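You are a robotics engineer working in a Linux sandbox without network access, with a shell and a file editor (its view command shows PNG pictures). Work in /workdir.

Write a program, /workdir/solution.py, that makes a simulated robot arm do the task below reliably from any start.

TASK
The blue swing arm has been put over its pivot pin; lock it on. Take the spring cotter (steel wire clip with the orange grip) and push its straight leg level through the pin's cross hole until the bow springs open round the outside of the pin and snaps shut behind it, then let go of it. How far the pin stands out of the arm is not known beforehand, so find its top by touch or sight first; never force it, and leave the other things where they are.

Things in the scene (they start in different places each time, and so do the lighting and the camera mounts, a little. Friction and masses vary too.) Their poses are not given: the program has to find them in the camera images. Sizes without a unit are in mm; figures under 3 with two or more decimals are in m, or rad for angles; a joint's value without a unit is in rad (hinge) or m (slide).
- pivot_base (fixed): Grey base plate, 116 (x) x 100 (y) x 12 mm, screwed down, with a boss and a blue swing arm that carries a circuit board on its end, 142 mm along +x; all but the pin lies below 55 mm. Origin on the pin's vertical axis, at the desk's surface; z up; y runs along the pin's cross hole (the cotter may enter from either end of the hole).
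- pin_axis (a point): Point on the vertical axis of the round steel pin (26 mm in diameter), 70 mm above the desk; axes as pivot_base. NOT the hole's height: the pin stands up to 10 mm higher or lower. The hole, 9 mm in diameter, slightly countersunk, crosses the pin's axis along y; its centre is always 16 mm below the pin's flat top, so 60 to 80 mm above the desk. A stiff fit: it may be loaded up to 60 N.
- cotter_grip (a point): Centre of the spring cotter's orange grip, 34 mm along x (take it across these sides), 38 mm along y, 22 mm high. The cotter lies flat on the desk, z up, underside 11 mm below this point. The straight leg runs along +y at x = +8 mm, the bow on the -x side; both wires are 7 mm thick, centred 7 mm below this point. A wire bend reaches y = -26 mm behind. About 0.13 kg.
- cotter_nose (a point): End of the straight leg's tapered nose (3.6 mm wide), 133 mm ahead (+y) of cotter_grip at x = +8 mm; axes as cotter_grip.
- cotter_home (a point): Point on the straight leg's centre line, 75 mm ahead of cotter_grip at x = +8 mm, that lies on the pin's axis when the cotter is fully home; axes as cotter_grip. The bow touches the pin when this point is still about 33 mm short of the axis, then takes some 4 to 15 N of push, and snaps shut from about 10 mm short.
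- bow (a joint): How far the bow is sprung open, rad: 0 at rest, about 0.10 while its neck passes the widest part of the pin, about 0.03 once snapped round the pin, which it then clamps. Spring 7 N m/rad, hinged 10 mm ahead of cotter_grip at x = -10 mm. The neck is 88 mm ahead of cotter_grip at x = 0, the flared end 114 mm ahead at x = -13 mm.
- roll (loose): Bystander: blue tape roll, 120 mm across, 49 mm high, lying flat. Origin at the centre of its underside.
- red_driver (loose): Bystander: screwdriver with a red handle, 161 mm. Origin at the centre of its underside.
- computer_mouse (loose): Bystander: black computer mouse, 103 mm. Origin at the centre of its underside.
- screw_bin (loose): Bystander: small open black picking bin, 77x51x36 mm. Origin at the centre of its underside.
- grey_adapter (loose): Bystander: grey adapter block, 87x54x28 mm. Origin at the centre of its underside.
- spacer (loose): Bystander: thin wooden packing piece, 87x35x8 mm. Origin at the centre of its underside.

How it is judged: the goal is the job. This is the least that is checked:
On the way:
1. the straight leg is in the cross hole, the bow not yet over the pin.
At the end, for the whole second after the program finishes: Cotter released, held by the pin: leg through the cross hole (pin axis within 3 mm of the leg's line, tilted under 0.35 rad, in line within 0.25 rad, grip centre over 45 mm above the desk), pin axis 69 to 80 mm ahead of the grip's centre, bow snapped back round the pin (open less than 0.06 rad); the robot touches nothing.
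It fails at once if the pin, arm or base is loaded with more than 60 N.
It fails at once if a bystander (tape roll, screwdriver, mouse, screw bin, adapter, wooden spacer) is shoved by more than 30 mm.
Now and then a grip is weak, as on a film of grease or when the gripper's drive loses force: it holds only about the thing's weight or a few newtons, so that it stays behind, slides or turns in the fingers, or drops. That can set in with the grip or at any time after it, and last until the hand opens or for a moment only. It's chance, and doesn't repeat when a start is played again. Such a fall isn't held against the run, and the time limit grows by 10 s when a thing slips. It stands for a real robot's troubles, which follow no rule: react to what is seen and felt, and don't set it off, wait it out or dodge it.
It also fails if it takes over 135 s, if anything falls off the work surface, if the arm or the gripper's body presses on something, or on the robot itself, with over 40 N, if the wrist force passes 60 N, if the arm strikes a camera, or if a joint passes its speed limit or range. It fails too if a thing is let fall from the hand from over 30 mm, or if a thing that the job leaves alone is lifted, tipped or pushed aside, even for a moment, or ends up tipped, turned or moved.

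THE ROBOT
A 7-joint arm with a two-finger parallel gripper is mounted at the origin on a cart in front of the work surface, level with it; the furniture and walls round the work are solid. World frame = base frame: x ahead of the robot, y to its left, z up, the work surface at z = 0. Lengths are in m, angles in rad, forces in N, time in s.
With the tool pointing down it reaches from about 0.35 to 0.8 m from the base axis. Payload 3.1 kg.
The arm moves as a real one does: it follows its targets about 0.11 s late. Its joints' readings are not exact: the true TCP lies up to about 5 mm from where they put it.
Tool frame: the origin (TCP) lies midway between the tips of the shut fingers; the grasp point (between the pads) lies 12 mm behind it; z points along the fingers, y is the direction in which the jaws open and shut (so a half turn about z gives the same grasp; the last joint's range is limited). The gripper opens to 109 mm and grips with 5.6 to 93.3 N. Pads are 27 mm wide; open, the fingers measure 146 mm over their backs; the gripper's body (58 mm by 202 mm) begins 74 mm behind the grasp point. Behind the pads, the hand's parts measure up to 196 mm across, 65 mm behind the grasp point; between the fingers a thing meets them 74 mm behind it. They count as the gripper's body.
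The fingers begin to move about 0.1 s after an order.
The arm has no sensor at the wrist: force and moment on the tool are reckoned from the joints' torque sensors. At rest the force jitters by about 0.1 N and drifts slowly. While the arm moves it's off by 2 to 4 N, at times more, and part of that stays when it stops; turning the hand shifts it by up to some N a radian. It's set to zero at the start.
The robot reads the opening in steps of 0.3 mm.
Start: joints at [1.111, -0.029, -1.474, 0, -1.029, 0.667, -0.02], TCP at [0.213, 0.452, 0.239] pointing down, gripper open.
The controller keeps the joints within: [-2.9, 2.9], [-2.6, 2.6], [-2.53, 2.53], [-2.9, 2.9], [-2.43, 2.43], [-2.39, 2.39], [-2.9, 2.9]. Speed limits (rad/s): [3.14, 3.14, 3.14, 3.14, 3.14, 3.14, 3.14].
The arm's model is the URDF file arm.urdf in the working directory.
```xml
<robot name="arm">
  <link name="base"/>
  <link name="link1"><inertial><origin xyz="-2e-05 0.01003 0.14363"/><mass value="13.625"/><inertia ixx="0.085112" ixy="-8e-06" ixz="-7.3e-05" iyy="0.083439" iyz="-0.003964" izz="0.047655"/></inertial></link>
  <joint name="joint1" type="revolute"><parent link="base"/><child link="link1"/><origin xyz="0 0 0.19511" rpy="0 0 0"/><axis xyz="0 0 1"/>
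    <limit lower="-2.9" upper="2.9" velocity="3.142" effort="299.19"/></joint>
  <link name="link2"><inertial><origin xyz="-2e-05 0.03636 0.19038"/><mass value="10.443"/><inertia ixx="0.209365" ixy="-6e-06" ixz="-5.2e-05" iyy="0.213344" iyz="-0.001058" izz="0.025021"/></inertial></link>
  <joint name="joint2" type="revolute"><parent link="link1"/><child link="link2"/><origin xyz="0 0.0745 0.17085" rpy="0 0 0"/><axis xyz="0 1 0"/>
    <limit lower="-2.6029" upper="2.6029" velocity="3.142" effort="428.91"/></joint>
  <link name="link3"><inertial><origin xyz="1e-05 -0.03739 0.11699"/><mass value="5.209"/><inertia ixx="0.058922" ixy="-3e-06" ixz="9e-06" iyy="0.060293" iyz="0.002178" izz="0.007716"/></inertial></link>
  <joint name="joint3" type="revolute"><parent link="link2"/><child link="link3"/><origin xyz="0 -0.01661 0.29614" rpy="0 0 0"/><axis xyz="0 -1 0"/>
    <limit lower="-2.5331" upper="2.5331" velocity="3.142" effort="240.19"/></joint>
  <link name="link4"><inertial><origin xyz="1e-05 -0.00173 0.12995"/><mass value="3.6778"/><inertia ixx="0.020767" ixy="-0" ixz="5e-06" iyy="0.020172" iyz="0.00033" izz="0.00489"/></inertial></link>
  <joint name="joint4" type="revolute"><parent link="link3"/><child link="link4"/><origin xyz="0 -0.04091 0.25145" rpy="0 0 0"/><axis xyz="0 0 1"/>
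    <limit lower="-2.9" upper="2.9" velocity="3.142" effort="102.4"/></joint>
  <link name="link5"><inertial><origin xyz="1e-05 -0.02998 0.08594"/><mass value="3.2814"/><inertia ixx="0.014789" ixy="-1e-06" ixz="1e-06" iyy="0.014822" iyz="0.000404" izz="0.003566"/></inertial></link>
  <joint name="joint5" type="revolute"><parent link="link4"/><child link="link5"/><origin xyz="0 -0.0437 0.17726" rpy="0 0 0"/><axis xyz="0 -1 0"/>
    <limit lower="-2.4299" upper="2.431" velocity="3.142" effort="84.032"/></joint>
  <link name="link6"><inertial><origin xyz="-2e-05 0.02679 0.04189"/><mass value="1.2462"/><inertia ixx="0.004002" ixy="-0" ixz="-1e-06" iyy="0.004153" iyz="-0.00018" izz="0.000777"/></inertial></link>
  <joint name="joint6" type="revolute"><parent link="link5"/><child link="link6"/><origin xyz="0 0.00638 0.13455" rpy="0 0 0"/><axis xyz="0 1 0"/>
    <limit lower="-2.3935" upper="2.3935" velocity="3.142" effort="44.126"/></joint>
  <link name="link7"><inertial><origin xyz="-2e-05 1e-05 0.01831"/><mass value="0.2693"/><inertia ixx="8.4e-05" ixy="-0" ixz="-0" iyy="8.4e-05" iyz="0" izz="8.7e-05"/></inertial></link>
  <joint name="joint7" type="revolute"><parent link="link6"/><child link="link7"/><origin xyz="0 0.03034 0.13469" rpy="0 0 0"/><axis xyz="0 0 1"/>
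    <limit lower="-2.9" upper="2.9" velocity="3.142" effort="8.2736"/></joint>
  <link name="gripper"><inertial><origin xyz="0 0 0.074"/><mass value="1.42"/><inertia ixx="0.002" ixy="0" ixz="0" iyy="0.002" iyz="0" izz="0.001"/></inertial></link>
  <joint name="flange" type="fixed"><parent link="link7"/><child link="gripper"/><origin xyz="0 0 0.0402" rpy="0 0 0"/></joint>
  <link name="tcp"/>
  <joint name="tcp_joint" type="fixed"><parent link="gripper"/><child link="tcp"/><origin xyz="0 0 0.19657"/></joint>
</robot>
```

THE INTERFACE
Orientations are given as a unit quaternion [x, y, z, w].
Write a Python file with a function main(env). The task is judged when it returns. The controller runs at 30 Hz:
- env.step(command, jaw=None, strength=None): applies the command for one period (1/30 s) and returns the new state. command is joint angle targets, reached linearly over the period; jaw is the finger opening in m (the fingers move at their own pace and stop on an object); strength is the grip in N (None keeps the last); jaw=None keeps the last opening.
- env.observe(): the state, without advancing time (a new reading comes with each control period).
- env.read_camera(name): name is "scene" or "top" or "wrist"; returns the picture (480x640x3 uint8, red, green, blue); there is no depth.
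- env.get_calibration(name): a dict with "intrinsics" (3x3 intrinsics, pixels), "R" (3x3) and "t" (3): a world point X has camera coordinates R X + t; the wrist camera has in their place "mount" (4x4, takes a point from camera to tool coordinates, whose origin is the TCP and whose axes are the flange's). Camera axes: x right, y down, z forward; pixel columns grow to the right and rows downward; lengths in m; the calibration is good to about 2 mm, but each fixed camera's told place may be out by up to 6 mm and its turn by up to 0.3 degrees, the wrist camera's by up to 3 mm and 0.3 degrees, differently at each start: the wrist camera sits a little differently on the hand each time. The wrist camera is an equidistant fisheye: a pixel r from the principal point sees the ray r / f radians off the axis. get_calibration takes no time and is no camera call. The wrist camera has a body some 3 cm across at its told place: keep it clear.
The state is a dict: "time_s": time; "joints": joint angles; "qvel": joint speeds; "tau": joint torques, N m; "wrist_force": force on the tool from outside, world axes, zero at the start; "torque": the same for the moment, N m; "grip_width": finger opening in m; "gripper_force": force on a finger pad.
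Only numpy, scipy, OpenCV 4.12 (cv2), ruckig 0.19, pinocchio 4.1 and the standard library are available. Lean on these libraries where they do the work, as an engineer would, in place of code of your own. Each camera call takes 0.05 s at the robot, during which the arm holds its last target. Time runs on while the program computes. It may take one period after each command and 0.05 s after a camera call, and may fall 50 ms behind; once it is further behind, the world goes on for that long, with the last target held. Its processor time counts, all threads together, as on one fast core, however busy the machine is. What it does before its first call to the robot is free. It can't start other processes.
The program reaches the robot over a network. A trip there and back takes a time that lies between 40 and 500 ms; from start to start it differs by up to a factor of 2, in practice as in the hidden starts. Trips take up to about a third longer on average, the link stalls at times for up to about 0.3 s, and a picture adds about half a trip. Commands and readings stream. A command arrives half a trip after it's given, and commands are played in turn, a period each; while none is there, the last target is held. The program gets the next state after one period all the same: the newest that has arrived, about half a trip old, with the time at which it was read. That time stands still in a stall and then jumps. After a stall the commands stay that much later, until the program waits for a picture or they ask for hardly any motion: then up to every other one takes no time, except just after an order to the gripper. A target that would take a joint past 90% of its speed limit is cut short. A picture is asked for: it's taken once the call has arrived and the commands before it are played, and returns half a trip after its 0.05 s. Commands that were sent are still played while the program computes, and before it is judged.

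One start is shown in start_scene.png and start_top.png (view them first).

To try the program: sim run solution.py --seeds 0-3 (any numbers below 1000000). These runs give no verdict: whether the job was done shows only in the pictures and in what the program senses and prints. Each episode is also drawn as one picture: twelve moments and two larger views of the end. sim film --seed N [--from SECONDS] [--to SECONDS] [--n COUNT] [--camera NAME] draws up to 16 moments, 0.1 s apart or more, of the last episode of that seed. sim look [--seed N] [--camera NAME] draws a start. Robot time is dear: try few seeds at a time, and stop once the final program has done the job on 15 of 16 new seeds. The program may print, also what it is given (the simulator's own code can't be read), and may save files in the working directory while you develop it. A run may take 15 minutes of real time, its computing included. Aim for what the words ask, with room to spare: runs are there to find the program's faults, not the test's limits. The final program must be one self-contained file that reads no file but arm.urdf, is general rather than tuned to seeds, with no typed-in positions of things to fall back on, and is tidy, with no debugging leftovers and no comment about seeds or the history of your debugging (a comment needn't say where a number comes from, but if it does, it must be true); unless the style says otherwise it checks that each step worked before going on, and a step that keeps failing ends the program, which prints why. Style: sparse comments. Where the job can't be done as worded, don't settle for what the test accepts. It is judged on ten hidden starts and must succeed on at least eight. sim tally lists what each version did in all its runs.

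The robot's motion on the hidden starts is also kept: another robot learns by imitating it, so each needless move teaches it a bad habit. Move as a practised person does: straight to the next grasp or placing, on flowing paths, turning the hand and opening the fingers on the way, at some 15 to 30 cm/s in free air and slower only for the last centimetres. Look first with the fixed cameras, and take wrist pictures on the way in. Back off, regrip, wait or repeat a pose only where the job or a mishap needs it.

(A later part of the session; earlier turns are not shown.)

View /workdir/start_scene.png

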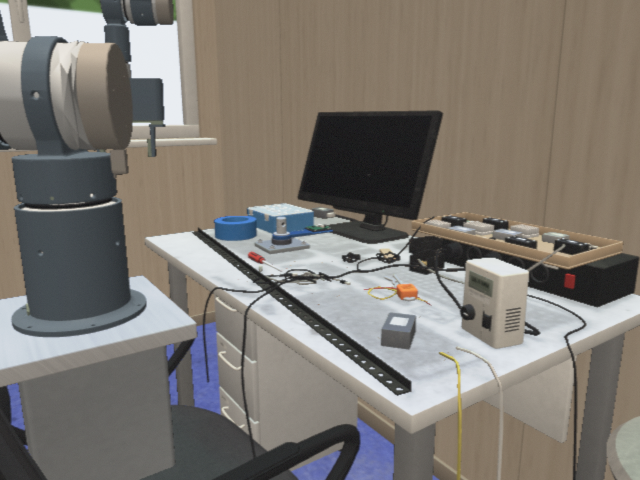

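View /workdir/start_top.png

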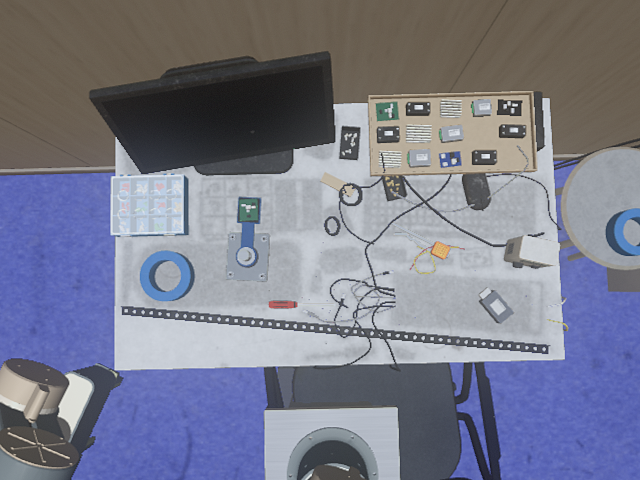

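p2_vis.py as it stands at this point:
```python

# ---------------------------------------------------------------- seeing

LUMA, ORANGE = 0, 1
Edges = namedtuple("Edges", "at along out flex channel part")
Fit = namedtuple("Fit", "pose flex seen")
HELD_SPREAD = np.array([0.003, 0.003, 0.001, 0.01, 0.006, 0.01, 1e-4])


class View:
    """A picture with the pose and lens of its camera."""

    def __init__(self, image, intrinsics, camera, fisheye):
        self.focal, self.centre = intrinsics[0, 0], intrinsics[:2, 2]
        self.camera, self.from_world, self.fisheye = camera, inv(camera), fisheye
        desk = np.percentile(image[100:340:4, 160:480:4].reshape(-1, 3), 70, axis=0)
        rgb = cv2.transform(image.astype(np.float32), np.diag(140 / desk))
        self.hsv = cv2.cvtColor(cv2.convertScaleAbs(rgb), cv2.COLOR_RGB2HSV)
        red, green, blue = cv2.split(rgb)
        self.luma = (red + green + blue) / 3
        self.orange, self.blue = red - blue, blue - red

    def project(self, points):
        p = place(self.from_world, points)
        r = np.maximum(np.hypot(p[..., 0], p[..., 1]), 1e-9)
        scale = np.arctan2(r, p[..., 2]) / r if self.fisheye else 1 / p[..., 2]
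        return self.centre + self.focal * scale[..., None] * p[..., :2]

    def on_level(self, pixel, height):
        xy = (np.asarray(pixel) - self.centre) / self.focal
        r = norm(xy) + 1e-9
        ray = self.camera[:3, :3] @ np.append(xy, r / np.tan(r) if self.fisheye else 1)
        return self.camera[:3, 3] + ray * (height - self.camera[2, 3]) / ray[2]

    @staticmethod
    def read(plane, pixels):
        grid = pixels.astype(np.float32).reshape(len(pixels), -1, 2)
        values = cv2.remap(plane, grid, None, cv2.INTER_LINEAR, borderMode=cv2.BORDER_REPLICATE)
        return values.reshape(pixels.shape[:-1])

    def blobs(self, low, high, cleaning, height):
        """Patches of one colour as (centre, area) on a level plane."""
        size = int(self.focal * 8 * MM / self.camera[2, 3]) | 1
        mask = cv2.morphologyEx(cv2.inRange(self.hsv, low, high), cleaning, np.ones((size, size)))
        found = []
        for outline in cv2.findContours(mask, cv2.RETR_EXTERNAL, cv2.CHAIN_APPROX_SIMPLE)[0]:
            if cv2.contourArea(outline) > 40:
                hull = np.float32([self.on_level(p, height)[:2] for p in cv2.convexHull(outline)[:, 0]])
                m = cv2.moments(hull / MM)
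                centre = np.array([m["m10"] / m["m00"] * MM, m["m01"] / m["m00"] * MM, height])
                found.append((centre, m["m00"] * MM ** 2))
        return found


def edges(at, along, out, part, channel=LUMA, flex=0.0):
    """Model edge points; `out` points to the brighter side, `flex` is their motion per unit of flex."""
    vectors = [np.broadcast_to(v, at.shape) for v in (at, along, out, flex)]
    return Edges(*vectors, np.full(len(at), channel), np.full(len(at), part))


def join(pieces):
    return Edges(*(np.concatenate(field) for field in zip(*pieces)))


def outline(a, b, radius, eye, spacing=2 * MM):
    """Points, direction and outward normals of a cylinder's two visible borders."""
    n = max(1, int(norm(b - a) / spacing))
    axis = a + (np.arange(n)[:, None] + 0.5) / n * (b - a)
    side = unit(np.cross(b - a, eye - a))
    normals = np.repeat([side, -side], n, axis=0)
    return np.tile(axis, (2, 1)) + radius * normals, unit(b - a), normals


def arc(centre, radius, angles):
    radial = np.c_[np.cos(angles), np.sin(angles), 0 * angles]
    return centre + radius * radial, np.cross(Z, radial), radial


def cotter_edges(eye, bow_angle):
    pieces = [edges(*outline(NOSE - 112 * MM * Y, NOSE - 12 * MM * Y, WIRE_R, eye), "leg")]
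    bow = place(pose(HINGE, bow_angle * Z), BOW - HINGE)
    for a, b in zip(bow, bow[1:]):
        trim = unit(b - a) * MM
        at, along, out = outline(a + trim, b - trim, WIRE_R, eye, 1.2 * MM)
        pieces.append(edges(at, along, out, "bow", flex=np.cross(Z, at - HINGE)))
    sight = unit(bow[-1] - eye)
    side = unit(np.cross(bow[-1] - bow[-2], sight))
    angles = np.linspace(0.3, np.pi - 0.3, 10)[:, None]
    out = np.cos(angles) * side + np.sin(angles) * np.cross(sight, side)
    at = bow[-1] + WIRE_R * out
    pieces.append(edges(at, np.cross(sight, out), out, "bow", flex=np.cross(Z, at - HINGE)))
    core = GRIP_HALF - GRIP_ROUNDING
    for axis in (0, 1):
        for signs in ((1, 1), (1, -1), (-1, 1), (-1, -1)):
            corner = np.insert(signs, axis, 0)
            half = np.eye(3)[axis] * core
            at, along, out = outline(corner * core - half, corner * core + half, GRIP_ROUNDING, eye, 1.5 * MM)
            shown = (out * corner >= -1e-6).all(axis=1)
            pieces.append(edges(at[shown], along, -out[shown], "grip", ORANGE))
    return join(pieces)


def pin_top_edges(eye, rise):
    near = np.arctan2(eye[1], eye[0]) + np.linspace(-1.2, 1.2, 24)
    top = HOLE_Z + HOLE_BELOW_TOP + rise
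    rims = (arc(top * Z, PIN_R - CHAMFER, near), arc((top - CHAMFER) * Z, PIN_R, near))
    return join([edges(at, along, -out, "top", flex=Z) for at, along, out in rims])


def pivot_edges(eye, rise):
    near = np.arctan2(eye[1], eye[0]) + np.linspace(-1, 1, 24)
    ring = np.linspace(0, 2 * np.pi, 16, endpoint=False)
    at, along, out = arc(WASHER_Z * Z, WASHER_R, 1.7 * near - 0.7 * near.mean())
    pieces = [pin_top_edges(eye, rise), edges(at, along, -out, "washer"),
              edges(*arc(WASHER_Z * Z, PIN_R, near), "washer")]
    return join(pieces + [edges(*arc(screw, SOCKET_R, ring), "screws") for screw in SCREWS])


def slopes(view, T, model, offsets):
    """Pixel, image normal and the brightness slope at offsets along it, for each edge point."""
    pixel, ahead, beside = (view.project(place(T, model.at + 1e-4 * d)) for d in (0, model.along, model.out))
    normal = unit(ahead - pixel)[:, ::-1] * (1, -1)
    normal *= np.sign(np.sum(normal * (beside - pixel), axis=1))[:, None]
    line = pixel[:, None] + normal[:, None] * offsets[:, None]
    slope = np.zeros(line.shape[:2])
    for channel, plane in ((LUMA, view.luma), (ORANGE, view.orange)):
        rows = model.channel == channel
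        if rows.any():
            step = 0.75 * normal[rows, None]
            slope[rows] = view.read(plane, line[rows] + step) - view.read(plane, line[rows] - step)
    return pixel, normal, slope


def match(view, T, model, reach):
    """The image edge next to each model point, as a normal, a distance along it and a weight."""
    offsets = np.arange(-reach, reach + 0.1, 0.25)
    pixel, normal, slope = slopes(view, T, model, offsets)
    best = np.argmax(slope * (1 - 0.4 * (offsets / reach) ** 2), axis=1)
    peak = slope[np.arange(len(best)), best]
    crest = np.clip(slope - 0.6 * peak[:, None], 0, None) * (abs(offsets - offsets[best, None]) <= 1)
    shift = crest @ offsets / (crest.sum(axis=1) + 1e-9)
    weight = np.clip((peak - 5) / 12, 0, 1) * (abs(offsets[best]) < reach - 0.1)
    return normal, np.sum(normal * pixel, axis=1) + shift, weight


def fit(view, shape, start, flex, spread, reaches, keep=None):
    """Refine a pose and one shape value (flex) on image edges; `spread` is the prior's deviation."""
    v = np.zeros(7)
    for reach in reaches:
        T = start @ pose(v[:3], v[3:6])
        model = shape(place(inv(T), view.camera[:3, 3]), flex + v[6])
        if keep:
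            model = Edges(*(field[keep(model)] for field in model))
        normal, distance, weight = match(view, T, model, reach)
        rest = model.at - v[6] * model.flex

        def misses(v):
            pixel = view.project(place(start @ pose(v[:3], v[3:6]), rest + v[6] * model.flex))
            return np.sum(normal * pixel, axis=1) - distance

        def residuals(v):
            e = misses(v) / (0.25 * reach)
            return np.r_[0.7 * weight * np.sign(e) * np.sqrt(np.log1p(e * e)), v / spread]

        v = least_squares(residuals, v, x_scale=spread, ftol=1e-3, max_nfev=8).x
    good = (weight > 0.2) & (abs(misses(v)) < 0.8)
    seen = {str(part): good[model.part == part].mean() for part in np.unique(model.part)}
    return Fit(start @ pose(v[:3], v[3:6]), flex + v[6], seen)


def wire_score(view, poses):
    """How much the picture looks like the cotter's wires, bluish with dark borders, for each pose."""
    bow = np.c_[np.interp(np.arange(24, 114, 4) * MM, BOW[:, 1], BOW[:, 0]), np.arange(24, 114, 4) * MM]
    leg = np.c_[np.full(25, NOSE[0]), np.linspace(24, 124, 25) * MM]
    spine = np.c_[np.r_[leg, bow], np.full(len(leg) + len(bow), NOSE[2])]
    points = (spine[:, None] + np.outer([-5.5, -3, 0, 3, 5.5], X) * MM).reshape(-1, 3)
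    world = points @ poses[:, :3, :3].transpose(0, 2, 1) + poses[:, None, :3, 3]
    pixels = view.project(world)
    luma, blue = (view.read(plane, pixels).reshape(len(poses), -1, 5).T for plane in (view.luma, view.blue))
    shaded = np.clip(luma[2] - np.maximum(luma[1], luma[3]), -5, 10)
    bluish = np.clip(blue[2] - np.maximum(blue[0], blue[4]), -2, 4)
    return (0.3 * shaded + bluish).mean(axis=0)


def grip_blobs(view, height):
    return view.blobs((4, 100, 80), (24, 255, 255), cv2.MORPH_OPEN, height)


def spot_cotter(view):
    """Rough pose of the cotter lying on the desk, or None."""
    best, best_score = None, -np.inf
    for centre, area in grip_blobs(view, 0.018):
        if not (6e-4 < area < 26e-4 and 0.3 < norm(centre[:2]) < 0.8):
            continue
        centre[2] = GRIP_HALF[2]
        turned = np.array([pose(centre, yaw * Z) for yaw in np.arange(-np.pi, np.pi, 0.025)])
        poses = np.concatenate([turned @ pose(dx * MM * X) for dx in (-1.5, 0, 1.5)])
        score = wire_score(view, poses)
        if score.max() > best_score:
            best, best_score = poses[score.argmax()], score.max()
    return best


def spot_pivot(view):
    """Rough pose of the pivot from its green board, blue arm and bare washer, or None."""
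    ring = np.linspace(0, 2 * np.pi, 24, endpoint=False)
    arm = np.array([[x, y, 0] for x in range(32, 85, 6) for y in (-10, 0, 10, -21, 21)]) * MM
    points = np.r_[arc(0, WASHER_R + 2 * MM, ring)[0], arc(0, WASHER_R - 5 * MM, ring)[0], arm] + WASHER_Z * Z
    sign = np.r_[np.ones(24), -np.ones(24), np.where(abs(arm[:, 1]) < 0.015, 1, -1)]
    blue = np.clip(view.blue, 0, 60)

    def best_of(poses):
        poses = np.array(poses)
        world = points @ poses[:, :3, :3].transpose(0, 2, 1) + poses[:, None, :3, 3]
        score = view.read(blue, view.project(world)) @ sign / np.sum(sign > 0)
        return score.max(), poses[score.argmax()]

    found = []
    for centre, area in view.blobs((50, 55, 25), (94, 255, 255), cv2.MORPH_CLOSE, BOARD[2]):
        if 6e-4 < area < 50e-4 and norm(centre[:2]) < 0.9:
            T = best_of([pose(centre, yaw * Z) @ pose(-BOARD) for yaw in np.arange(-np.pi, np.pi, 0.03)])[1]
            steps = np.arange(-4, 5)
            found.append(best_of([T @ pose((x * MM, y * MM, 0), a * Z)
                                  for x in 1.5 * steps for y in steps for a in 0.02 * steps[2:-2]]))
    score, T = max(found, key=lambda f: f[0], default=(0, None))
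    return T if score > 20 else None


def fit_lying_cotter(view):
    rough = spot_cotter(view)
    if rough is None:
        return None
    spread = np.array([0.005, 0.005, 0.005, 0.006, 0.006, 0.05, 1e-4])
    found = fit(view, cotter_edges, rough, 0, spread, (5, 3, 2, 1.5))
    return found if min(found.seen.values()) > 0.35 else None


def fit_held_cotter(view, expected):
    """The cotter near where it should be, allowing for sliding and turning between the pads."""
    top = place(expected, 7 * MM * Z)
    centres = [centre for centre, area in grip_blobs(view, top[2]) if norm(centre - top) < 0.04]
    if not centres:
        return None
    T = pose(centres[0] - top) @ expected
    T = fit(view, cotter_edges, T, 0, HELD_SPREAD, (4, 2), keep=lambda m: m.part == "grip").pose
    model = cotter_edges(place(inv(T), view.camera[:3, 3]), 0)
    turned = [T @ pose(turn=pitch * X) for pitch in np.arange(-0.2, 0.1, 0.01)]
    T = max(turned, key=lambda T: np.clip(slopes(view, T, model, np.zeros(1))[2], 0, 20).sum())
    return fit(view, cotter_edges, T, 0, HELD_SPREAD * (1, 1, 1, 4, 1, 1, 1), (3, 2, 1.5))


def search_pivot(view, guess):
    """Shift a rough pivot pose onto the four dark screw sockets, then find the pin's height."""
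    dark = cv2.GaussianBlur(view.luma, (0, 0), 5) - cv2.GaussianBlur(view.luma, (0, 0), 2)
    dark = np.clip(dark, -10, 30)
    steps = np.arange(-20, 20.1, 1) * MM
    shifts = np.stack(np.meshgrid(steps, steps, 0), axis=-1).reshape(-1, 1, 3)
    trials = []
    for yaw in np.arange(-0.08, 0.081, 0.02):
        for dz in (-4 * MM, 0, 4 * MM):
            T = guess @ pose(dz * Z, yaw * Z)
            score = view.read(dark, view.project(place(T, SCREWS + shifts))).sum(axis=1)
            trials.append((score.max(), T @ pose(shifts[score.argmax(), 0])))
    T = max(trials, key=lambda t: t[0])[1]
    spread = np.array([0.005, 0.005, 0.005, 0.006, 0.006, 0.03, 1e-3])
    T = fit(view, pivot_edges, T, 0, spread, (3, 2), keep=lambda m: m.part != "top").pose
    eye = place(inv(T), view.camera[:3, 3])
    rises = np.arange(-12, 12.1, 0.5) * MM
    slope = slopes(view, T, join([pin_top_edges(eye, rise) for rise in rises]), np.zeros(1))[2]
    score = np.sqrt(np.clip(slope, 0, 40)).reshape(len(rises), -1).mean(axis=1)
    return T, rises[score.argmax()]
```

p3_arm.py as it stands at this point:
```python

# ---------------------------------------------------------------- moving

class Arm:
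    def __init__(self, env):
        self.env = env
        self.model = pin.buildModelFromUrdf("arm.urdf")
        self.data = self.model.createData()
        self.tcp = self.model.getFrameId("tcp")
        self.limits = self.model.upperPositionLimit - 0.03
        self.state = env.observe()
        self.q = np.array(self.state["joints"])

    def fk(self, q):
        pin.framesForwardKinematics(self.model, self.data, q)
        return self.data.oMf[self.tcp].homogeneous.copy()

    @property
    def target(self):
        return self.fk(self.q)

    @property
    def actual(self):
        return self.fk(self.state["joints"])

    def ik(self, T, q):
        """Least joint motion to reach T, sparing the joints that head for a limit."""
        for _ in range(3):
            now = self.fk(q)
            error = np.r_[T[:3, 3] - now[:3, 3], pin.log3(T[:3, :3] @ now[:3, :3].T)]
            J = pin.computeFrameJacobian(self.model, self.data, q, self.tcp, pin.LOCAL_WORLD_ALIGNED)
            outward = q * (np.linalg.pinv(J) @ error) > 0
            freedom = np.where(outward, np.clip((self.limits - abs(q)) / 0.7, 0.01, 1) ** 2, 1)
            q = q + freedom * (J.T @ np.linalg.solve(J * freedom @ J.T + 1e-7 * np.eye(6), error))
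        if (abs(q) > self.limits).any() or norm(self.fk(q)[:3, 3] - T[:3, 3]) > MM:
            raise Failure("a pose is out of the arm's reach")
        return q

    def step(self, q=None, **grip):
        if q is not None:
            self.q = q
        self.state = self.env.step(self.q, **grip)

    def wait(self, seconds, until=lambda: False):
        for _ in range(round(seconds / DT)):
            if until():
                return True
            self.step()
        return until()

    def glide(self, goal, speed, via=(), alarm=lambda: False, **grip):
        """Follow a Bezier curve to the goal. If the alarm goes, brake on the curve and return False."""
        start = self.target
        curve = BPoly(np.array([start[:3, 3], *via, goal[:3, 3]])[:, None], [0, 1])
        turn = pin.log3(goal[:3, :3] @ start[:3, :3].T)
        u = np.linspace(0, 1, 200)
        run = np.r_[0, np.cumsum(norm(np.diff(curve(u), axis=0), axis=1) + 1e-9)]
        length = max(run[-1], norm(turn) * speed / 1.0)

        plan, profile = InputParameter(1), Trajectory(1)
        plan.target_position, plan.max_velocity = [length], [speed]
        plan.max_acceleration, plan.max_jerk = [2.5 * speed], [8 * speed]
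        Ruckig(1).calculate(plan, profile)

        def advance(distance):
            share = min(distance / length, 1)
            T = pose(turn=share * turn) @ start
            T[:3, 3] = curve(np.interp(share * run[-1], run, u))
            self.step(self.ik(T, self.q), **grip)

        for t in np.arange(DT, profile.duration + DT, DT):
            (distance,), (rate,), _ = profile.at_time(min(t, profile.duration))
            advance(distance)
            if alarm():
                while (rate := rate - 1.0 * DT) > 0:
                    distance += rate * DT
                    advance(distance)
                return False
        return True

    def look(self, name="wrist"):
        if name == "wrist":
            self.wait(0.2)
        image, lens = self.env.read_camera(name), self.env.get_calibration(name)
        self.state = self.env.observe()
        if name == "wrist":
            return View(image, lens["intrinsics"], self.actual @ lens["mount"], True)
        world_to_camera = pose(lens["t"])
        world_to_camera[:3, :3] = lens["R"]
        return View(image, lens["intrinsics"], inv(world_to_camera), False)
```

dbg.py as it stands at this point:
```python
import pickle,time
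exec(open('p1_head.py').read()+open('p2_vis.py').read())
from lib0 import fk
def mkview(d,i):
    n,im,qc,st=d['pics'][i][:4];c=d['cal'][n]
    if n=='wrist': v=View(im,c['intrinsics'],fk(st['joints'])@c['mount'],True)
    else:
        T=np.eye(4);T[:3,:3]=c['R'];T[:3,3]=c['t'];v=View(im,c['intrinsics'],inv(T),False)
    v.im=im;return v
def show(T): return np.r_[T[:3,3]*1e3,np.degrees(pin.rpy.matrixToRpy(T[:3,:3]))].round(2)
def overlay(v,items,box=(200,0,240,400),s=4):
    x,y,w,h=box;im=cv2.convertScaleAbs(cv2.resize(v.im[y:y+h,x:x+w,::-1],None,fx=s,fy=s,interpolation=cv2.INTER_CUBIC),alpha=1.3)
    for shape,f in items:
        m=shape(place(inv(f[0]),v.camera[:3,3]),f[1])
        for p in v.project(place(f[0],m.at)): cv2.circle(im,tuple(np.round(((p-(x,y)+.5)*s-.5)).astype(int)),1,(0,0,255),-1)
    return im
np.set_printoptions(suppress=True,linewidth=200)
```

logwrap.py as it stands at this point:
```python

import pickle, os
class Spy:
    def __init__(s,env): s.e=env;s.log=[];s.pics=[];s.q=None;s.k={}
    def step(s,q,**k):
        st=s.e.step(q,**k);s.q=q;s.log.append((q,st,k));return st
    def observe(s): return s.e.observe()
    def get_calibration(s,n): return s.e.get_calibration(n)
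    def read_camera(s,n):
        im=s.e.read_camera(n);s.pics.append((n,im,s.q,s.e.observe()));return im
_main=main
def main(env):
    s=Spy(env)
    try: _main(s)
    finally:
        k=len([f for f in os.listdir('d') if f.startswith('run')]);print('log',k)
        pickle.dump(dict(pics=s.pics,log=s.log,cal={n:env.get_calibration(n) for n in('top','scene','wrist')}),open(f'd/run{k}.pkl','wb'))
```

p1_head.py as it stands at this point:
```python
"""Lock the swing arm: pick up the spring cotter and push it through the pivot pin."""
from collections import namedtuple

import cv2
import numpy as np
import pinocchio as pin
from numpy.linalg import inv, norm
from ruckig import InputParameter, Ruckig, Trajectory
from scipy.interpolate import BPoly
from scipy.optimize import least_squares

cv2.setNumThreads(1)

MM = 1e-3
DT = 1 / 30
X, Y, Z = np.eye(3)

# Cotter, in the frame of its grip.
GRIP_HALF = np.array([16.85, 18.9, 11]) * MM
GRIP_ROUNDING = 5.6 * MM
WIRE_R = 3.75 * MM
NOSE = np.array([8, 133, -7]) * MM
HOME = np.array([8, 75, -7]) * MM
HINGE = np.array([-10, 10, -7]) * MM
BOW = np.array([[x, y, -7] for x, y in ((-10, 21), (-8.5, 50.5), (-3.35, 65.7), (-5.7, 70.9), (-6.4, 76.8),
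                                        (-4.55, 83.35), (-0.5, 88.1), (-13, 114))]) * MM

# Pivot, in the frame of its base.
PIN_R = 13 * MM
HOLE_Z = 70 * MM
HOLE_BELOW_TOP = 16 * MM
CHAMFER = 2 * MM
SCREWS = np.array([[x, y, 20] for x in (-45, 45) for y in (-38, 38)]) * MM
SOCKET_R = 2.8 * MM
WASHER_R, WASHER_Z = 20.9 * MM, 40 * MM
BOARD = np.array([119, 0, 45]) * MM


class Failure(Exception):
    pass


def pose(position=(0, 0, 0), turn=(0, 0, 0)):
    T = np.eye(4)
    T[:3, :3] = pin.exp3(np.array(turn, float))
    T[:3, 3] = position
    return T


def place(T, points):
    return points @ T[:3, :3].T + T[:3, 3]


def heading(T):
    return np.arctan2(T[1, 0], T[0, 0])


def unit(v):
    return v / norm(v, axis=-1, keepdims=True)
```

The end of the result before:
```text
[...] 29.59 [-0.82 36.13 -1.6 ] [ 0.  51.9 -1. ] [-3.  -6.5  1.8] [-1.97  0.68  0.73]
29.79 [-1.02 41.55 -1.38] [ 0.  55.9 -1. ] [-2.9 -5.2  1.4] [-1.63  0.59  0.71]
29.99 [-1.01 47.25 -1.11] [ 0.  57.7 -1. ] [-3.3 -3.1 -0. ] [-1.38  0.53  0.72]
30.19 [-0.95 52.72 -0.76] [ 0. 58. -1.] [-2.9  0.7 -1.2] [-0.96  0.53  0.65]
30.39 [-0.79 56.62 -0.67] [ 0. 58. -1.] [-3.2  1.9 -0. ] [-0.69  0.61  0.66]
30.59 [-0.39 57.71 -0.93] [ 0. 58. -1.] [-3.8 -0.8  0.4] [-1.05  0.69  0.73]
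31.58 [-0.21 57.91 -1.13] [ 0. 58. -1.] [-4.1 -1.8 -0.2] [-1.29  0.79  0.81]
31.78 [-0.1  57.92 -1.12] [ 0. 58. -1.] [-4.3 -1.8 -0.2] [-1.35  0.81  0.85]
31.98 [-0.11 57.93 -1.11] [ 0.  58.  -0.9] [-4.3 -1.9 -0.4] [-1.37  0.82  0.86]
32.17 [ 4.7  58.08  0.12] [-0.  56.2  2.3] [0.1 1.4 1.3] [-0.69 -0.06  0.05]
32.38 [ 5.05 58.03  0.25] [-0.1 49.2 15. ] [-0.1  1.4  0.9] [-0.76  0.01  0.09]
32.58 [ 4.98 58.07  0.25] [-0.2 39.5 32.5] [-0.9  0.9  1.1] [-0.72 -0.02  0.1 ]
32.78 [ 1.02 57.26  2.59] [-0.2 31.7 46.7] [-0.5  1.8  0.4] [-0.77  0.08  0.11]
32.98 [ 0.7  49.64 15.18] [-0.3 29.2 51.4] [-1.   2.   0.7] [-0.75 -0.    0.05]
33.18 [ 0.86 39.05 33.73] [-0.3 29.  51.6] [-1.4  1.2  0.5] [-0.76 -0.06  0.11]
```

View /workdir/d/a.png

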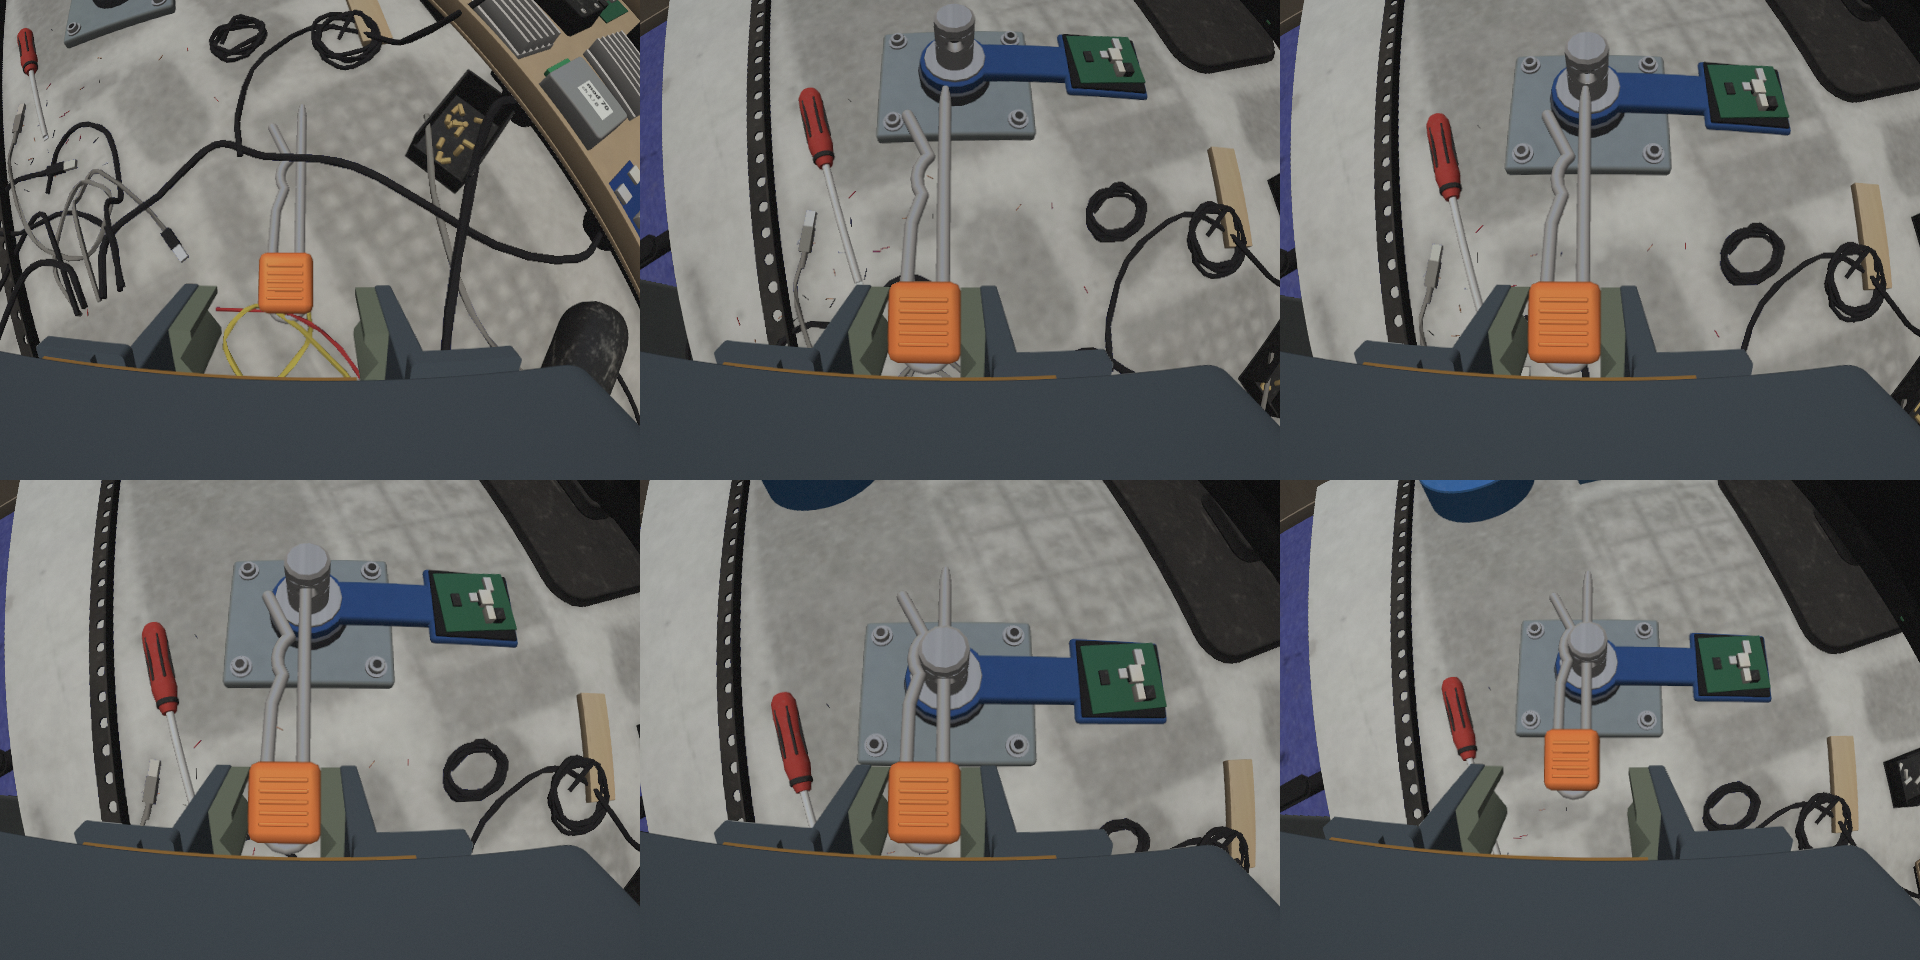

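```bash
cd /workdir; python3 - <<'E'
s=open('p2_vis.py').read()
a=s.index('def fit_lying_cotter');b=s.index('def search_pivot')
s=s[:a]+'''def fit_cotter(view, starts, spread, keep=None):
    """Best fit from a list of (pose, bow angle), each moved onto the orange grip; None if none is good."""
    ranked = []
    first = starts[0][0][:3, 3]
    centres = [centre for centre, _ in grip_blobs(view, first[2]) if norm(centre - first) < 0.05]
    if not centres:
        return None
    pixel = view.project(min(centres, key=lambda centre: norm(centre - first)))
    for T, bow in starts:
        T = pose(view.on_level(pixel, T[2, 3]) - T[:3, 3]) @ T
        slope = slopes(view, T, visible_edges(view, cotter_edges, T, bow, keep), np.arange(-2.5, 2.6))[2]
        ranked.append((np.clip(slope.max(axis=1), 0, 20).mean(), T, bow))
    ranked.sort(key=lambda r: -r[0])
    fits = [fit(view, cotter_edges, T, bow, spread, (5, 3, 2, 1.5), keep) for _, T, bow in ranked[:3]]
    best = max(fits, key=lambda f: sum(f.seen.values()))
    return best if min(best.seen.values()) > 0.3 and sum(best.seen.values()) > 1.6 else None


def see_lying_cotter(view):
    """The cotter flat on the desk or, failing that, propped on something."""
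    rough = spot_cotter(view)
    if rough is None:
        return None
    flat = fit_cotter(view, [(rough, 0)], (0.005, 0.005, 0.005, 0.006, 0.006, 0.05, 1e-4))
    if flat and min(flat.seen.values()) > 0.6:
        return flat
    propped = [(rough @ pose(turn=(pitch, 0, yaw)), 0)
               for pitch in np.arange(0, 0.36, 0.04) for yaw in (0, -0.03, 0.03)]
    return fit_cotter(view, propped, (0.005, 0.005, 0.005, 0.05, 0.05, 0.05, 1e-4))


def see_held_cotter(view, expected):
    starts = [(expected @ pose(turn=pitch * X), 0) for pitch in np.arange(-0.21, 0.1, 0.03)]
    return fit_cotter(view, starts, (0.003, 0.003, 0.0015, 0.04, 0.006, 0.01, 1e-4))


def see_threaded_cotter(view, hole, expected):
    """The cotter with its leg in the hole, however far in, sagging or rolled about the leg."""
    top = view.project(place(hole, HOLE_BELOW_TOP * Z))
    radius = norm(view.project(place(hole, HOLE_BELOW_TOP * Z + PIN_R * X)) - top)
    shaft = np.linspace(top, view.project(hole[:3, 3]), 4)

    def clear_of_pin(model, T):
        return norm(view.project(place(T, model.at))[:, None] - shaft, axis=2).min(axis=1) > radius + 2

    spread = (0.003, 0.003, 0.002, 0.02, 0.03, 0.02, 0.03)
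    bows = (0.03, 0, 0.06, 0.09)
    found = fit_cotter(view, [(expected, bow) for bow in bows], spread, clear_of_pin)
    if found and found.seen["grip"] > 0.75 and found.seen["bow"] > 0.45:
        return found
    along = place(inv(expected), hole[:3, 3])[1]
    in_hole = HOME * (1, 0, 1) + along * Y
    starts = [(hole @ pose(turn=pitch * X) @ pose(turn=roll * Y) @ pose(-in_hole), bow)
              for pitch in np.arange(0, 0.21, 0.05) for roll in np.arange(-0.75, 0.2, 0.15) for bow in bows[:3]]
    return fit_cotter(view, starts, spread, clear_of_pin)


'''+s[b:]
s=s.replace('''def search_pivot(view, guess):
    """Shift a rough pivot pose onto the four dark screw sockets, then find the pin's height."""''','''def see_pivot(view, guess):
    """Place the pivot by its four dark screw sockets, then find the pin's top; flex is the pin's rise."""''')
s=s.replace('''    spread = np.array([0.005, 0.005, 0.005, 0.006, 0.006, 0.03, 1e-3])
    T = fit(view, pivot_edges, T, 0, spread, (3, 2), keep=lambda m: m.part != "top").pose''','''    spread = (0.005, 0.005, 0.005, 0.006, 0.006, 0.03, 0.003)
    T = fit(view, pivot_edges, T, 0, spread, (3, 2), keep=lambda model, _: model.part != "top").pose''')
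s=s.replace('''    return T, rises[score.argmax()]
''','''    found = fit(view, pivot_edges, T, rises[score.argmax()], spread, (2, 1.5))
    return found if found.seen["screws"] > 0.6 and min(found.seen.values()) > 0.35 else None
''')
s=s.replace('''def fit(view''','''def visible_edges(view, shape, T, flex, keep):
    model = shape(place(inv(T), view.camera[:3, 3]), flex)
    kept = keep(model, T) if keep else slice(None)
    return Edges(*(field[kept] for field in model))


def fit(view''')
s=s.replace('''        model = shape(place(inv(T), view.camera[:3, 3]), flex + v[6])
        if keep:
            model = Edges(*(field[keep(model)] for field in model))
''','''        model = visible_edges(view, shape, T, flex + v[6], keep)
''').replace("str(part): good[model.part == part].mean()","str(part): float(good[model.part == part].mean())")
import re
s=re.sub(r"HELD_SPREAD = .*\n","",s)
open('p2_vis.py','w').write(s)

s=open('p3_arm.py').read()
a=s.index('    def glide');b=s.index('    def look')
s=s[:a]+'''    def glide(self, goal, speed, via=(), end_speed=0.0, alarm=lambda: False, **grip):
        """Follow a Bezier curve to the goal. If the alarm goes, brake on the curve and return False."""
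        start = self.target
        curve = BPoly(np.array([start[:3, 3], *via, goal[:3, 3]])[:, None], [0, 1])
        turn = pin.log3(goal[:3, :3] @ start[:3, :3].T)
        u = np.linspace(0, 1, 200)
        run = np.r_[0, np.cumsum(norm(np.diff(curve(u), axis=0), axis=1) + 1e-9)]
        length = max(run[-1], norm(turn) * speed / TURN_RATE)

        plan, profile = InputParameter(1), Trajectory(1)
        plan.current_velocity, plan.target_velocity = [self.rate], [end_speed]
        plan.target_position, plan.max_velocity = [length], [speed]
        plan.max_acceleration, plan.max_jerk = [2.5 * speed], [8 * speed]
        Ruckig(1).calculate(plan, profile)

        def advance(distance):
            share = min(distance / length, 1)
            T = pose(turn=share * turn) @ start
            T[:3, 3] = curve(np.interp(share * run[-1], run, u))
            self.step(self.ik(T, self.q), **grip)
            grip.clear()

        self.rate = 0.0
        for t in np.arange(DT, profile.duration + (0 if end_speed else DT), DT):
            (distance,), (rate,), _ = profile.at_time(min(t, profile.duration))
            advance(distance)
            if alarm():
                while (rate := rate - BRAKING * DT) > 0:
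                    distance += rate * DT
                    advance(distance)
                return False
        self.rate = end_speed
        return True

'''+s[b:]
s=s.replace('''["joints"])

    def fk''','''["joints"])
        self.rate = 0.0

    def fk''').replace("moving\n\n","moving\n\nTURN_RATE = 1.0\nBRAKING = 1.0\n\n\n")
open('p3_arm.py','w').write(s)
h=open('p1_head.py').read()
h=h.replace("CHAMFER =","SIGHT_BIAS = 1.7 * MM  # the hole is felt this much lower than the fitted models put it\nCHAMFER =")
open('p1_head.py','w').write(h)
E
cat > p4_job.py <<'E'

# ---------------------------------------------------------------- the job

# The hand leans back from the cotter, so that the wrist camera sees both the nose and the pin.
LEAN = 0.5
GRASP = pose(turn=LEAN * X) @ pose(turn=np.pi * unit(X - Y))
OPEN, SHUT, GRIP_FORCE = 0.066, 0.024, 60

# Stations of the nose along the hole, from the pin's axis.
STANDOFF, MOUTH, ENTERED, SEATED = -0.037, -0.019, 0.0, NOSE[1] - HOME[1]
PLAY = 0.9 * MM
ENTRY_LOAD, PUSH_LOAD = 9, 26
TRIES, DEADLINE = 5, 115


class Job:
    """Each step returns the next one."""

    def __init__(self, env):
        self.arm = Arm(env)
        self.start = self.arm.target
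        self.cotter = self.pivot = self.hole = self.held = self.picked_at = self.top_sighting = None

    def run(self):
        step, runs = self.survey, Counter()
        while step:
            runs[step] += 1
            if runs[step] > TRIES or self.arm.state["time_s"] > DEADLINE:
                raise Failure(f"no progress at the step '{step.__name__}'")
            step = step()

    def note(self, text):
        print(f"{self.arm.state['time_s']:5.1f} s  {text}")

    def holding(self):
        return abs(self.arm.state["grip_width"] - 2 * GRIP_HALF[0]) < 4 * MM

    def firm(self):
        return self.holding() and self.arm.state["gripper_force"] > 0.6 * GRIP_FORCE

    def hand_at(self, station, side=0.0):
        return self.hole @ pose(station * Y + side * X - NOSE) @ inv(self.held)

    def locate_hole(self, view):
        found = see_pivot(view, self.pivot)
        if found:
            self.pivot = found.pose
            self.hole = pose(place(found.pose, (HOLE_Z + found.flex - SIGHT_BIAS) * Z), heading(found.pose) * Z)
        return found

    def survey(self):
        view = self.arm.look("top")
        self.cotter = spot_cotter(view)
        if self.hole is None:
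            self.pivot, self.top_sighting = spot_pivot(view), self.cotter
        if self.cotter is None or self.pivot is None:
            self.note("the top camera does not show the cotter and the pivot")
            return self.survey
        return self.approach

    def approach(self):
        goal = self.cotter @ GRASP @ pose(-0.07 * Z)
        here = self.arm.target
        self.arm.glide(goal, 0.3, via=[here[:3, 3] + 0.06 * Z] if here[2, 3] < 0.05 else [], jaw=OPEN)
        return self.pick

    def pick(self):
        arm = self.arm
        found = see_lying_cotter(arm.look())
        if not found:
            self.note("the cotter is not in the wrist camera's view")
            arm.glide(self.start, 0.3, via=[arm.target[:3, 3] + 0.2 * Z])
            return self.survey
        self.cotter = found.pose
        if self.hole is None:
            # The top camera's error is much the same for both things.
            self.pivot[:3, 3] += self.cotter[:3, 3] - self.top_sighting[:3, 3]
            self.hole = self.pivot @ pose(HOLE_Z * Z)
        self.picked_at = self.cotter @ GRASP
        miss = inv(self.picked_at) @ arm.target
        leeway = 0.008 - 0.2 * min(miss[2, 3], 0)
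        if abs(miss[1, 3]) > leeway or norm(pin.log3(miss[:3, :3])) > 15 * leeway:
            return self.approach
        arm.glide(self.picked_at, 0.14, via=[place(self.picked_at, miss[2, 3] / 2 * Z)])
        if self.grip():
            return self.carry
        self.note("no firm grip")
        self.let_go()
        return self.pick

    def grip(self):
        self.held = inv(GRASP)
        self.arm.step(jaw=SHUT, strength=GRIP_FORCE)
        return self.arm.wait(2, self.firm)

    def let_go(self):
        self.arm.step(jaw=OPEN, strength=GRIP_FORCE)
        self.arm.wait(0.35)

    def carry(self):
        arm, goal = self.arm, self.hand_at(STANDOFF)
        via = np.array([arm.target[:3, 3] + 0.06 * Z, goal[:3, 3] - 0.04 * self.hole[:3, 1]])
        if place(inv(self.hole) @ self.cotter, NOSE)[1] > STANDOFF:
            via += 0.07 * Z
        lost = []

        def dropped():
            if not self.holding():
                lost.append(arm.actual @ self.held)
            return bool(lost)

        if arm.glide(goal, 0.22, via, alarm=dropped):
            return self.aim
        return self.follow_fall(lost[0])

    def follow_fall(self, last_pose):
        self.note("the cotter slipped out of the fingers")
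        self.cotter = pose((*last_pose[:2, 3], GRIP_HALF[2]), heading(last_pose) * Z)
        self.arm.glide(self.cotter @ GRASP @ pose(-0.11 * Z), 0.25, jaw=OPEN + 0.02)
        return self.pick

    def aim(self):
        """Measure nose and hole in one picture; if the cotter has turned, level it and see that it stays."""
        arm = self.arm
        for allowed in (0.16, 0.02):
            view = arm.look()
            expected = arm.actual @ self.held
            if not self.holding():
                return self.follow_fall(expected)
            found = see_held_cotter(view, expected)
            moved = inv(expected) @ found.pose if found else None
            if not found or not self.firm() or norm(moved[1:3, 3]) > 0.008 or abs(moved[2, 1]) > allowed:
                self.note("the cotter is slipping in the fingers")
                return self.set_down
            self.held = self.held @ moved
            if not self.locate_hole(view):
                self.note("the pin is not clear in the picture")
                arm.glide(pose(0.015 * Z) @ self.hand_at(STANDOFF), 0.1)
                return self.aim
            if abs(moved[2, 1]) <= 0.02:
                return self.thread
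            arm.glide(self.hand_at(MOUTH - 0.005), 0.08)

    def set_down(self):
        arm = self.arm
        via = [arm.target[:3, 3] - 0.04 * self.hole[:3, 1], self.picked_at[:3, 3] + 0.06 * Z]
        lost = []

        def dropped():
            if not self.holding():
                lost.append(arm.actual @ self.held)
            return bool(lost)

        # A light grip lets the desk turn the cotter flat again.
        if not arm.glide(self.picked_at, 0.15, via, alarm=dropped, strength=10):
            return self.follow_fall(lost[0])
        self.let_go()
        return self.pick

    def stroke(self, goal, speed, limit, rest, **how):
        """Advance under a force limit; on meeting it, take the load off again."""
        arm = self.arm

        def blocked():
            return norm(arm.state["wrist_force"] - rest) > limit

        if arm.glide(goal, speed, alarm=lambda: blocked() or not self.holding(), **how):
            return True
        if self.holding():
            self.note("met resistance")
            arm.glide(pose(-0.003 * self.hole[:3, 1]) @ arm.actual, 0.1)
        return False

    def thread(self):
        arm, rest = self.arm, self.arm.state["wrist_force"]
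        mouth = self.hand_at(MOUTH)
        lead = (mouth[:3, 3] - arm.target[:3, 3]) @ self.hole[:3, 1] / 2
        if (self.stroke(mouth, 0.05, ENTRY_LOAD, rest, via=[mouth[:3, 3] - lead * self.hole[:3, 1]], end_speed=0.016)
                and self.stroke(self.hand_at(ENTERED), 0.016, ENTRY_LOAD, rest, end_speed=0.016)):
            self.stroke(self.hand_at(SEATED, -PLAY), 0.032, PUSH_LOAD, rest)
        return self.inspect

    def see_depth(self):
        """How far the nose is past the pin's axis, or None if the leg is not through the hole."""
        view = self.arm.look()
        found = see_threaded_cotter(view, self.hole, self.cotter)
        if not found:
            return None
        self.cotter, self.bow = found.pose, found.flex
        offset = NOSE - place(inv(found.pose), self.hole[:3, 3])
        return offset[1] if offset[1] > 0.006 and norm(offset[::2]) < 0.005 else None

    def seated(self, depth):
        return depth is not None and abs(depth - SEATED) < 0.0035 and self.bow < 0.06

    def inspect(self):
        arm = self.arm
        self.cotter = arm.target @ self.held
        depth = self.see_depth()
        if self.seated(depth):
            return self.release
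        if depth is None:
            self.note("the leg is not through the hole")
            if not self.holding():
                return self.follow_fall(self.hole @ pose(MOUTH * Y - NOSE))
            arm.glide(self.hand_at(STANDOFF), 0.05)
            return self.aim
        self.note(f"the cotter is {(SEATED - depth) / MM:.0f} mm short of home")
        now = inv(arm.actual) @ self.cotter
        if self.firm() and norm(now[:3, 3] - self.held[:3, 3]) < 0.003:
            self.held = now
            return self.push
        self.let_go()
        return self.regrip

    def regrip(self):
        """Take a fresh hold of the cotter where it hangs in the pin."""
        depth = self.see_depth()
        if self.seated(depth):
            return self.release
        if depth is None:
            return self.follow_fall(self.cotter)
        self.arm.glide(self.cotter @ GRASP, 0.1)
        if not self.grip():
            self.let_go()
            return self.regrip
        self.cotter = self.arm.target @ self.held
        depth = self.see_depth()
        if depth is not None:
            self.held = inv(self.arm.actual) @ self.cotter
            self.arm.glide(self.hand_at(depth), 0.04)
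        return self.push

    def push(self):
        self.stroke(self.hand_at(SEATED, -PLAY), 0.025, PUSH_LOAD, self.arm.state["wrist_force"])
        return self.inspect

    def release(self):
        self.let_go()
        self.arm.glide(self.arm.target @ pose(-0.06 * Z), 0.15)
        depth = self.see_depth()
        if not self.seated(depth):
            self.note("the cotter did not stay home")
            return self.regrip
        self.note(f"locked: pin axis {(NOSE[1] - depth) / MM:.1f} mm ahead of the grip, bow {self.bow:.3f} rad open")


def main(env):
    try:
        Job(env).run()
    except Failure as reason:
        print("Giving up:", reason)
E
sed -i 's/import namedtuple/import Counter, namedtuple/' p1_head.py
cat > build.sh <<'E'
cat p1_head.py p2_vis.py p3_arm.py p4_job.py > solution.py; cat solution.py logwrap.py > dev.py
E
sh build.sh
cat > t8.py <<'E'
exec(open('dbg.py').read()+open('p3_arm.py').read()+open('p4_job.py').read())
for k in (2,3):
    d=pickle.load(open(f'd/run{k}.pkl','rb'));P=spot_pivot(mkview(d,0));f=see_lying_cotter(mkview(d,1));print(show(f.pose),f.seen)
    held=inv(pose((0,7*MM,0))@GRASP)
    for i in ((2,3,4) if k==2 else (2,3)):
        v=mkview(d,i);A=fk(d['pics'][i][3]['joints']);t=time.process_time();g=see_held_cotter(v,A@held);print(show(GRASP@inv(A)@g.pose),g.seen,time.process_time()-t)
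f=see_pivot(v,P);H=pose(place(f.pose,(HOLE_Z+f.flex-SIGHT_BIAS)*Z),heading(f.pose)*Z);held=inv(A)@g.pose
O=[]
for i in (4,5,6):
    v=mkview(d,i)
    if i<6:e=fk(d['pics'][i][3]['joints'])@held
    t=time.process_time();g=see_threaded_cotter(v,H,e);print(show(inv(H)@g.pose),(NOSE-place(inv(g.pose),H[:3,3]))*1e3,g.flex,g.seen,time.process_time()-t);O.append(overlay(v,[(cotter_edges,g)],(220,70,140,310)))
cv2.imwrite('d/a.png',np.hstack(O))
class E:
    def __init__(s): s.q=np.array([1.111, -0.029, -1.474, 0, -1.029, 0.667, -0.02]);s.L=[]
    def observe(s): return dict(joints=s.q)
    def step(s,q,**k): s.q=q;s.L.append(q);return s.observe()
for x,y,a in ((.45,-.27,.7),(.58,-.27,.7),(.45,-.17,-.7),(.58,-.27,-.7),(.45,-.27,1.1)):
  for px,b in((.48,.5),(.57,-.5)):
    e=E();arm=Arm(e);c=pose((x,y,.011),a*Z);arm.glide(c@GRASP@pose(-.07*Z),.3);arm.glide(c@GRASP,.14);q1=arm.q;g=pose((px,.15,.077),b*Z)@pose(-.17*Y)@GRASP;arm.glide(g,.22,[arm.target[:3,3]+.06*Z]);L=np.array(e.L)
    print(q1.round(2),arm.q.round(2),abs(np.diff(L,axis=0)).max()*30,abs(np.diff(L,2,axis=0)).max()*900,len(L)/30)
E
python3 t8.py
```

```text
[ 492.   -245.52   10.69    0.02   -0.02   -8.61] {'bow': 0.9246575342465754, 'grip': 0.875, 'leg': 0.96}
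[-3.62 -6.01 -0.09 -0.07  0.01 -0.03] {'bow': 0.9315068493150684, 'grip': 0.8125, 'leg': 0.96} 0.0935947909999999
[-3.51 -6.99 -0.45 -3.7   0.14 -0.01] {'bow': 0.821917808219178, 'grip': 0.78125, 'leg': 0.88} 0.09359049199999991
[-3.51 -6.98 -0.52 -3.87  0.1   0.03] {'bow': 0.7191780821917808, 'grip': 0.78125, 'leg': 0.71} 0.09789365599999988
[ 520.66 -211.96    9.12    0.05    0.01  -31.19] {'bow': 0.8698630136986302, 'grip': 0.890625, 'leg': 0.92}
[-1.1  -6.88 -0.12 -0.08  0.15 -0.16] {'bow': 0.8287671232876712, 'grip': 1.0, 'leg': 0.94} 0.0979831149999999
[-1.1  -6.89 -0.28 -0.04  0.07 -0.15] {'bow': 0.7945205479452054, 'grip': 1.0, 'leg': 0.77} 0.10013875400000005
[  -8.89 -128.01    7.55   -0.49    0.1    -0.06] [-0.77378681  4.91957504 -0.54904588] 0.0015456642628774626 {'bow': 0.684931506849315, 'grip': 1.0, 'leg': 0.6777777777777778} 0.08434570500000005
[ -8.18 -75.18   7.85  -0.44   0.12   0.01] [-0.2080298  57.76685012  0.25069675] 0.02892745303314721 {'bow': 0.703125, 'grip': 1.0, 'leg': 0.7333333333333333} 0.08076181300000007
[ -8.56 -76.22   2.5    3.99  -0.35  -0.08] [-0.43428719 57.12769366  0.84853399] 0.021131659064822082 {'bow': 0.640625, 'grip': 1.0, 'leg': 0.7258064516129032} 0.09208814100000007
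[-0.66  1.64  0.37  0.14 -1.94  0.41 -2.86] [-0.33  1.64  0.51  0.47 -2.14  0.2  -2.13] 8.945886534496468 132.88547559570108 6.866666666666666
[-0.66  1.64  0.37  0.14 -1.94  0.41 -2.86] [-0.58  2.42  1.91  0.87 -2.3   0.16 -0.91] 8.945886534496468 132.88547559570108 6.766666666666667
[-0.56  1.25 -0.39  0.16 -0.71  1.27 -2.8 ] [-0.31  0.69 -1.05  0.34 -1.01  0.75 -2.37] 1.5384411261877085 5.091013772541811 6.933333333333334
[-0.56  1.25 -0.39  0.16 -0.71  1.27 -2.8 ] [-0.54  0.01 -1.89  0.52 -1.15  0.16 -1.76] 1.5384411261877085 5.091013772541811 7.0
[-0.88  0.14 -1.91  0.52 -0.91  0.32 -1.97] [-0.3   0.65 -1.12  0.34 -0.88  0.86 -2.38] 1.443383718492498 2.39895667398991 6.266666666666667
[-0.88  0.14 -1.91  0.52 -0.91  0.32 -1.97] [-0.53 -0.05 -1.95  0.52 -1.01  0.29 -1.76] 1.443383718492498 2.39895667398991 5.966666666666667
[-0.81  0.56 -1.41  0.52 -0.71  0.56 -1.86] [-0.3   0.64 -1.13  0.34 -0.86  0.88 -2.38] 1.1341377997198223 2.1593830447003635 6.866666666666666
[-0.81  0.56 -1.41  0.52 -0.71  0.56 -1.86] [-0.52 -0.06 -1.96  0.52 -0.97  0.33 -1.75] 1.1341377997198223 2.1593830447003635 6.933333333333334
Traceback (most recent call last):
  File "/workdir/t8.py", line 20, in <module>
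    e=E();arm=Arm(e);c=pose((x,y,.011),a*Z);arm.glide(c@GRASP@pose(-.07*Z),.3);arm.glide(c@GRASP,.14);q1=arm.q;g=pose((px,.15,.077),b*Z)@pose(-.17*Y)@GRASP;arm.glide(g,.22,[arm.target[:3,3]+.06*Z]);L=np.array(e.L)
                                            ~~~~~~~~~^^^^^^^^^^^^^^^^^^^^^^^^^
  File "<string>", line 98, in glide
  File "<string>", line 92, in advance
  File "<string>", line 58, in ik
Failure: a pose is out of the arm's reach
```

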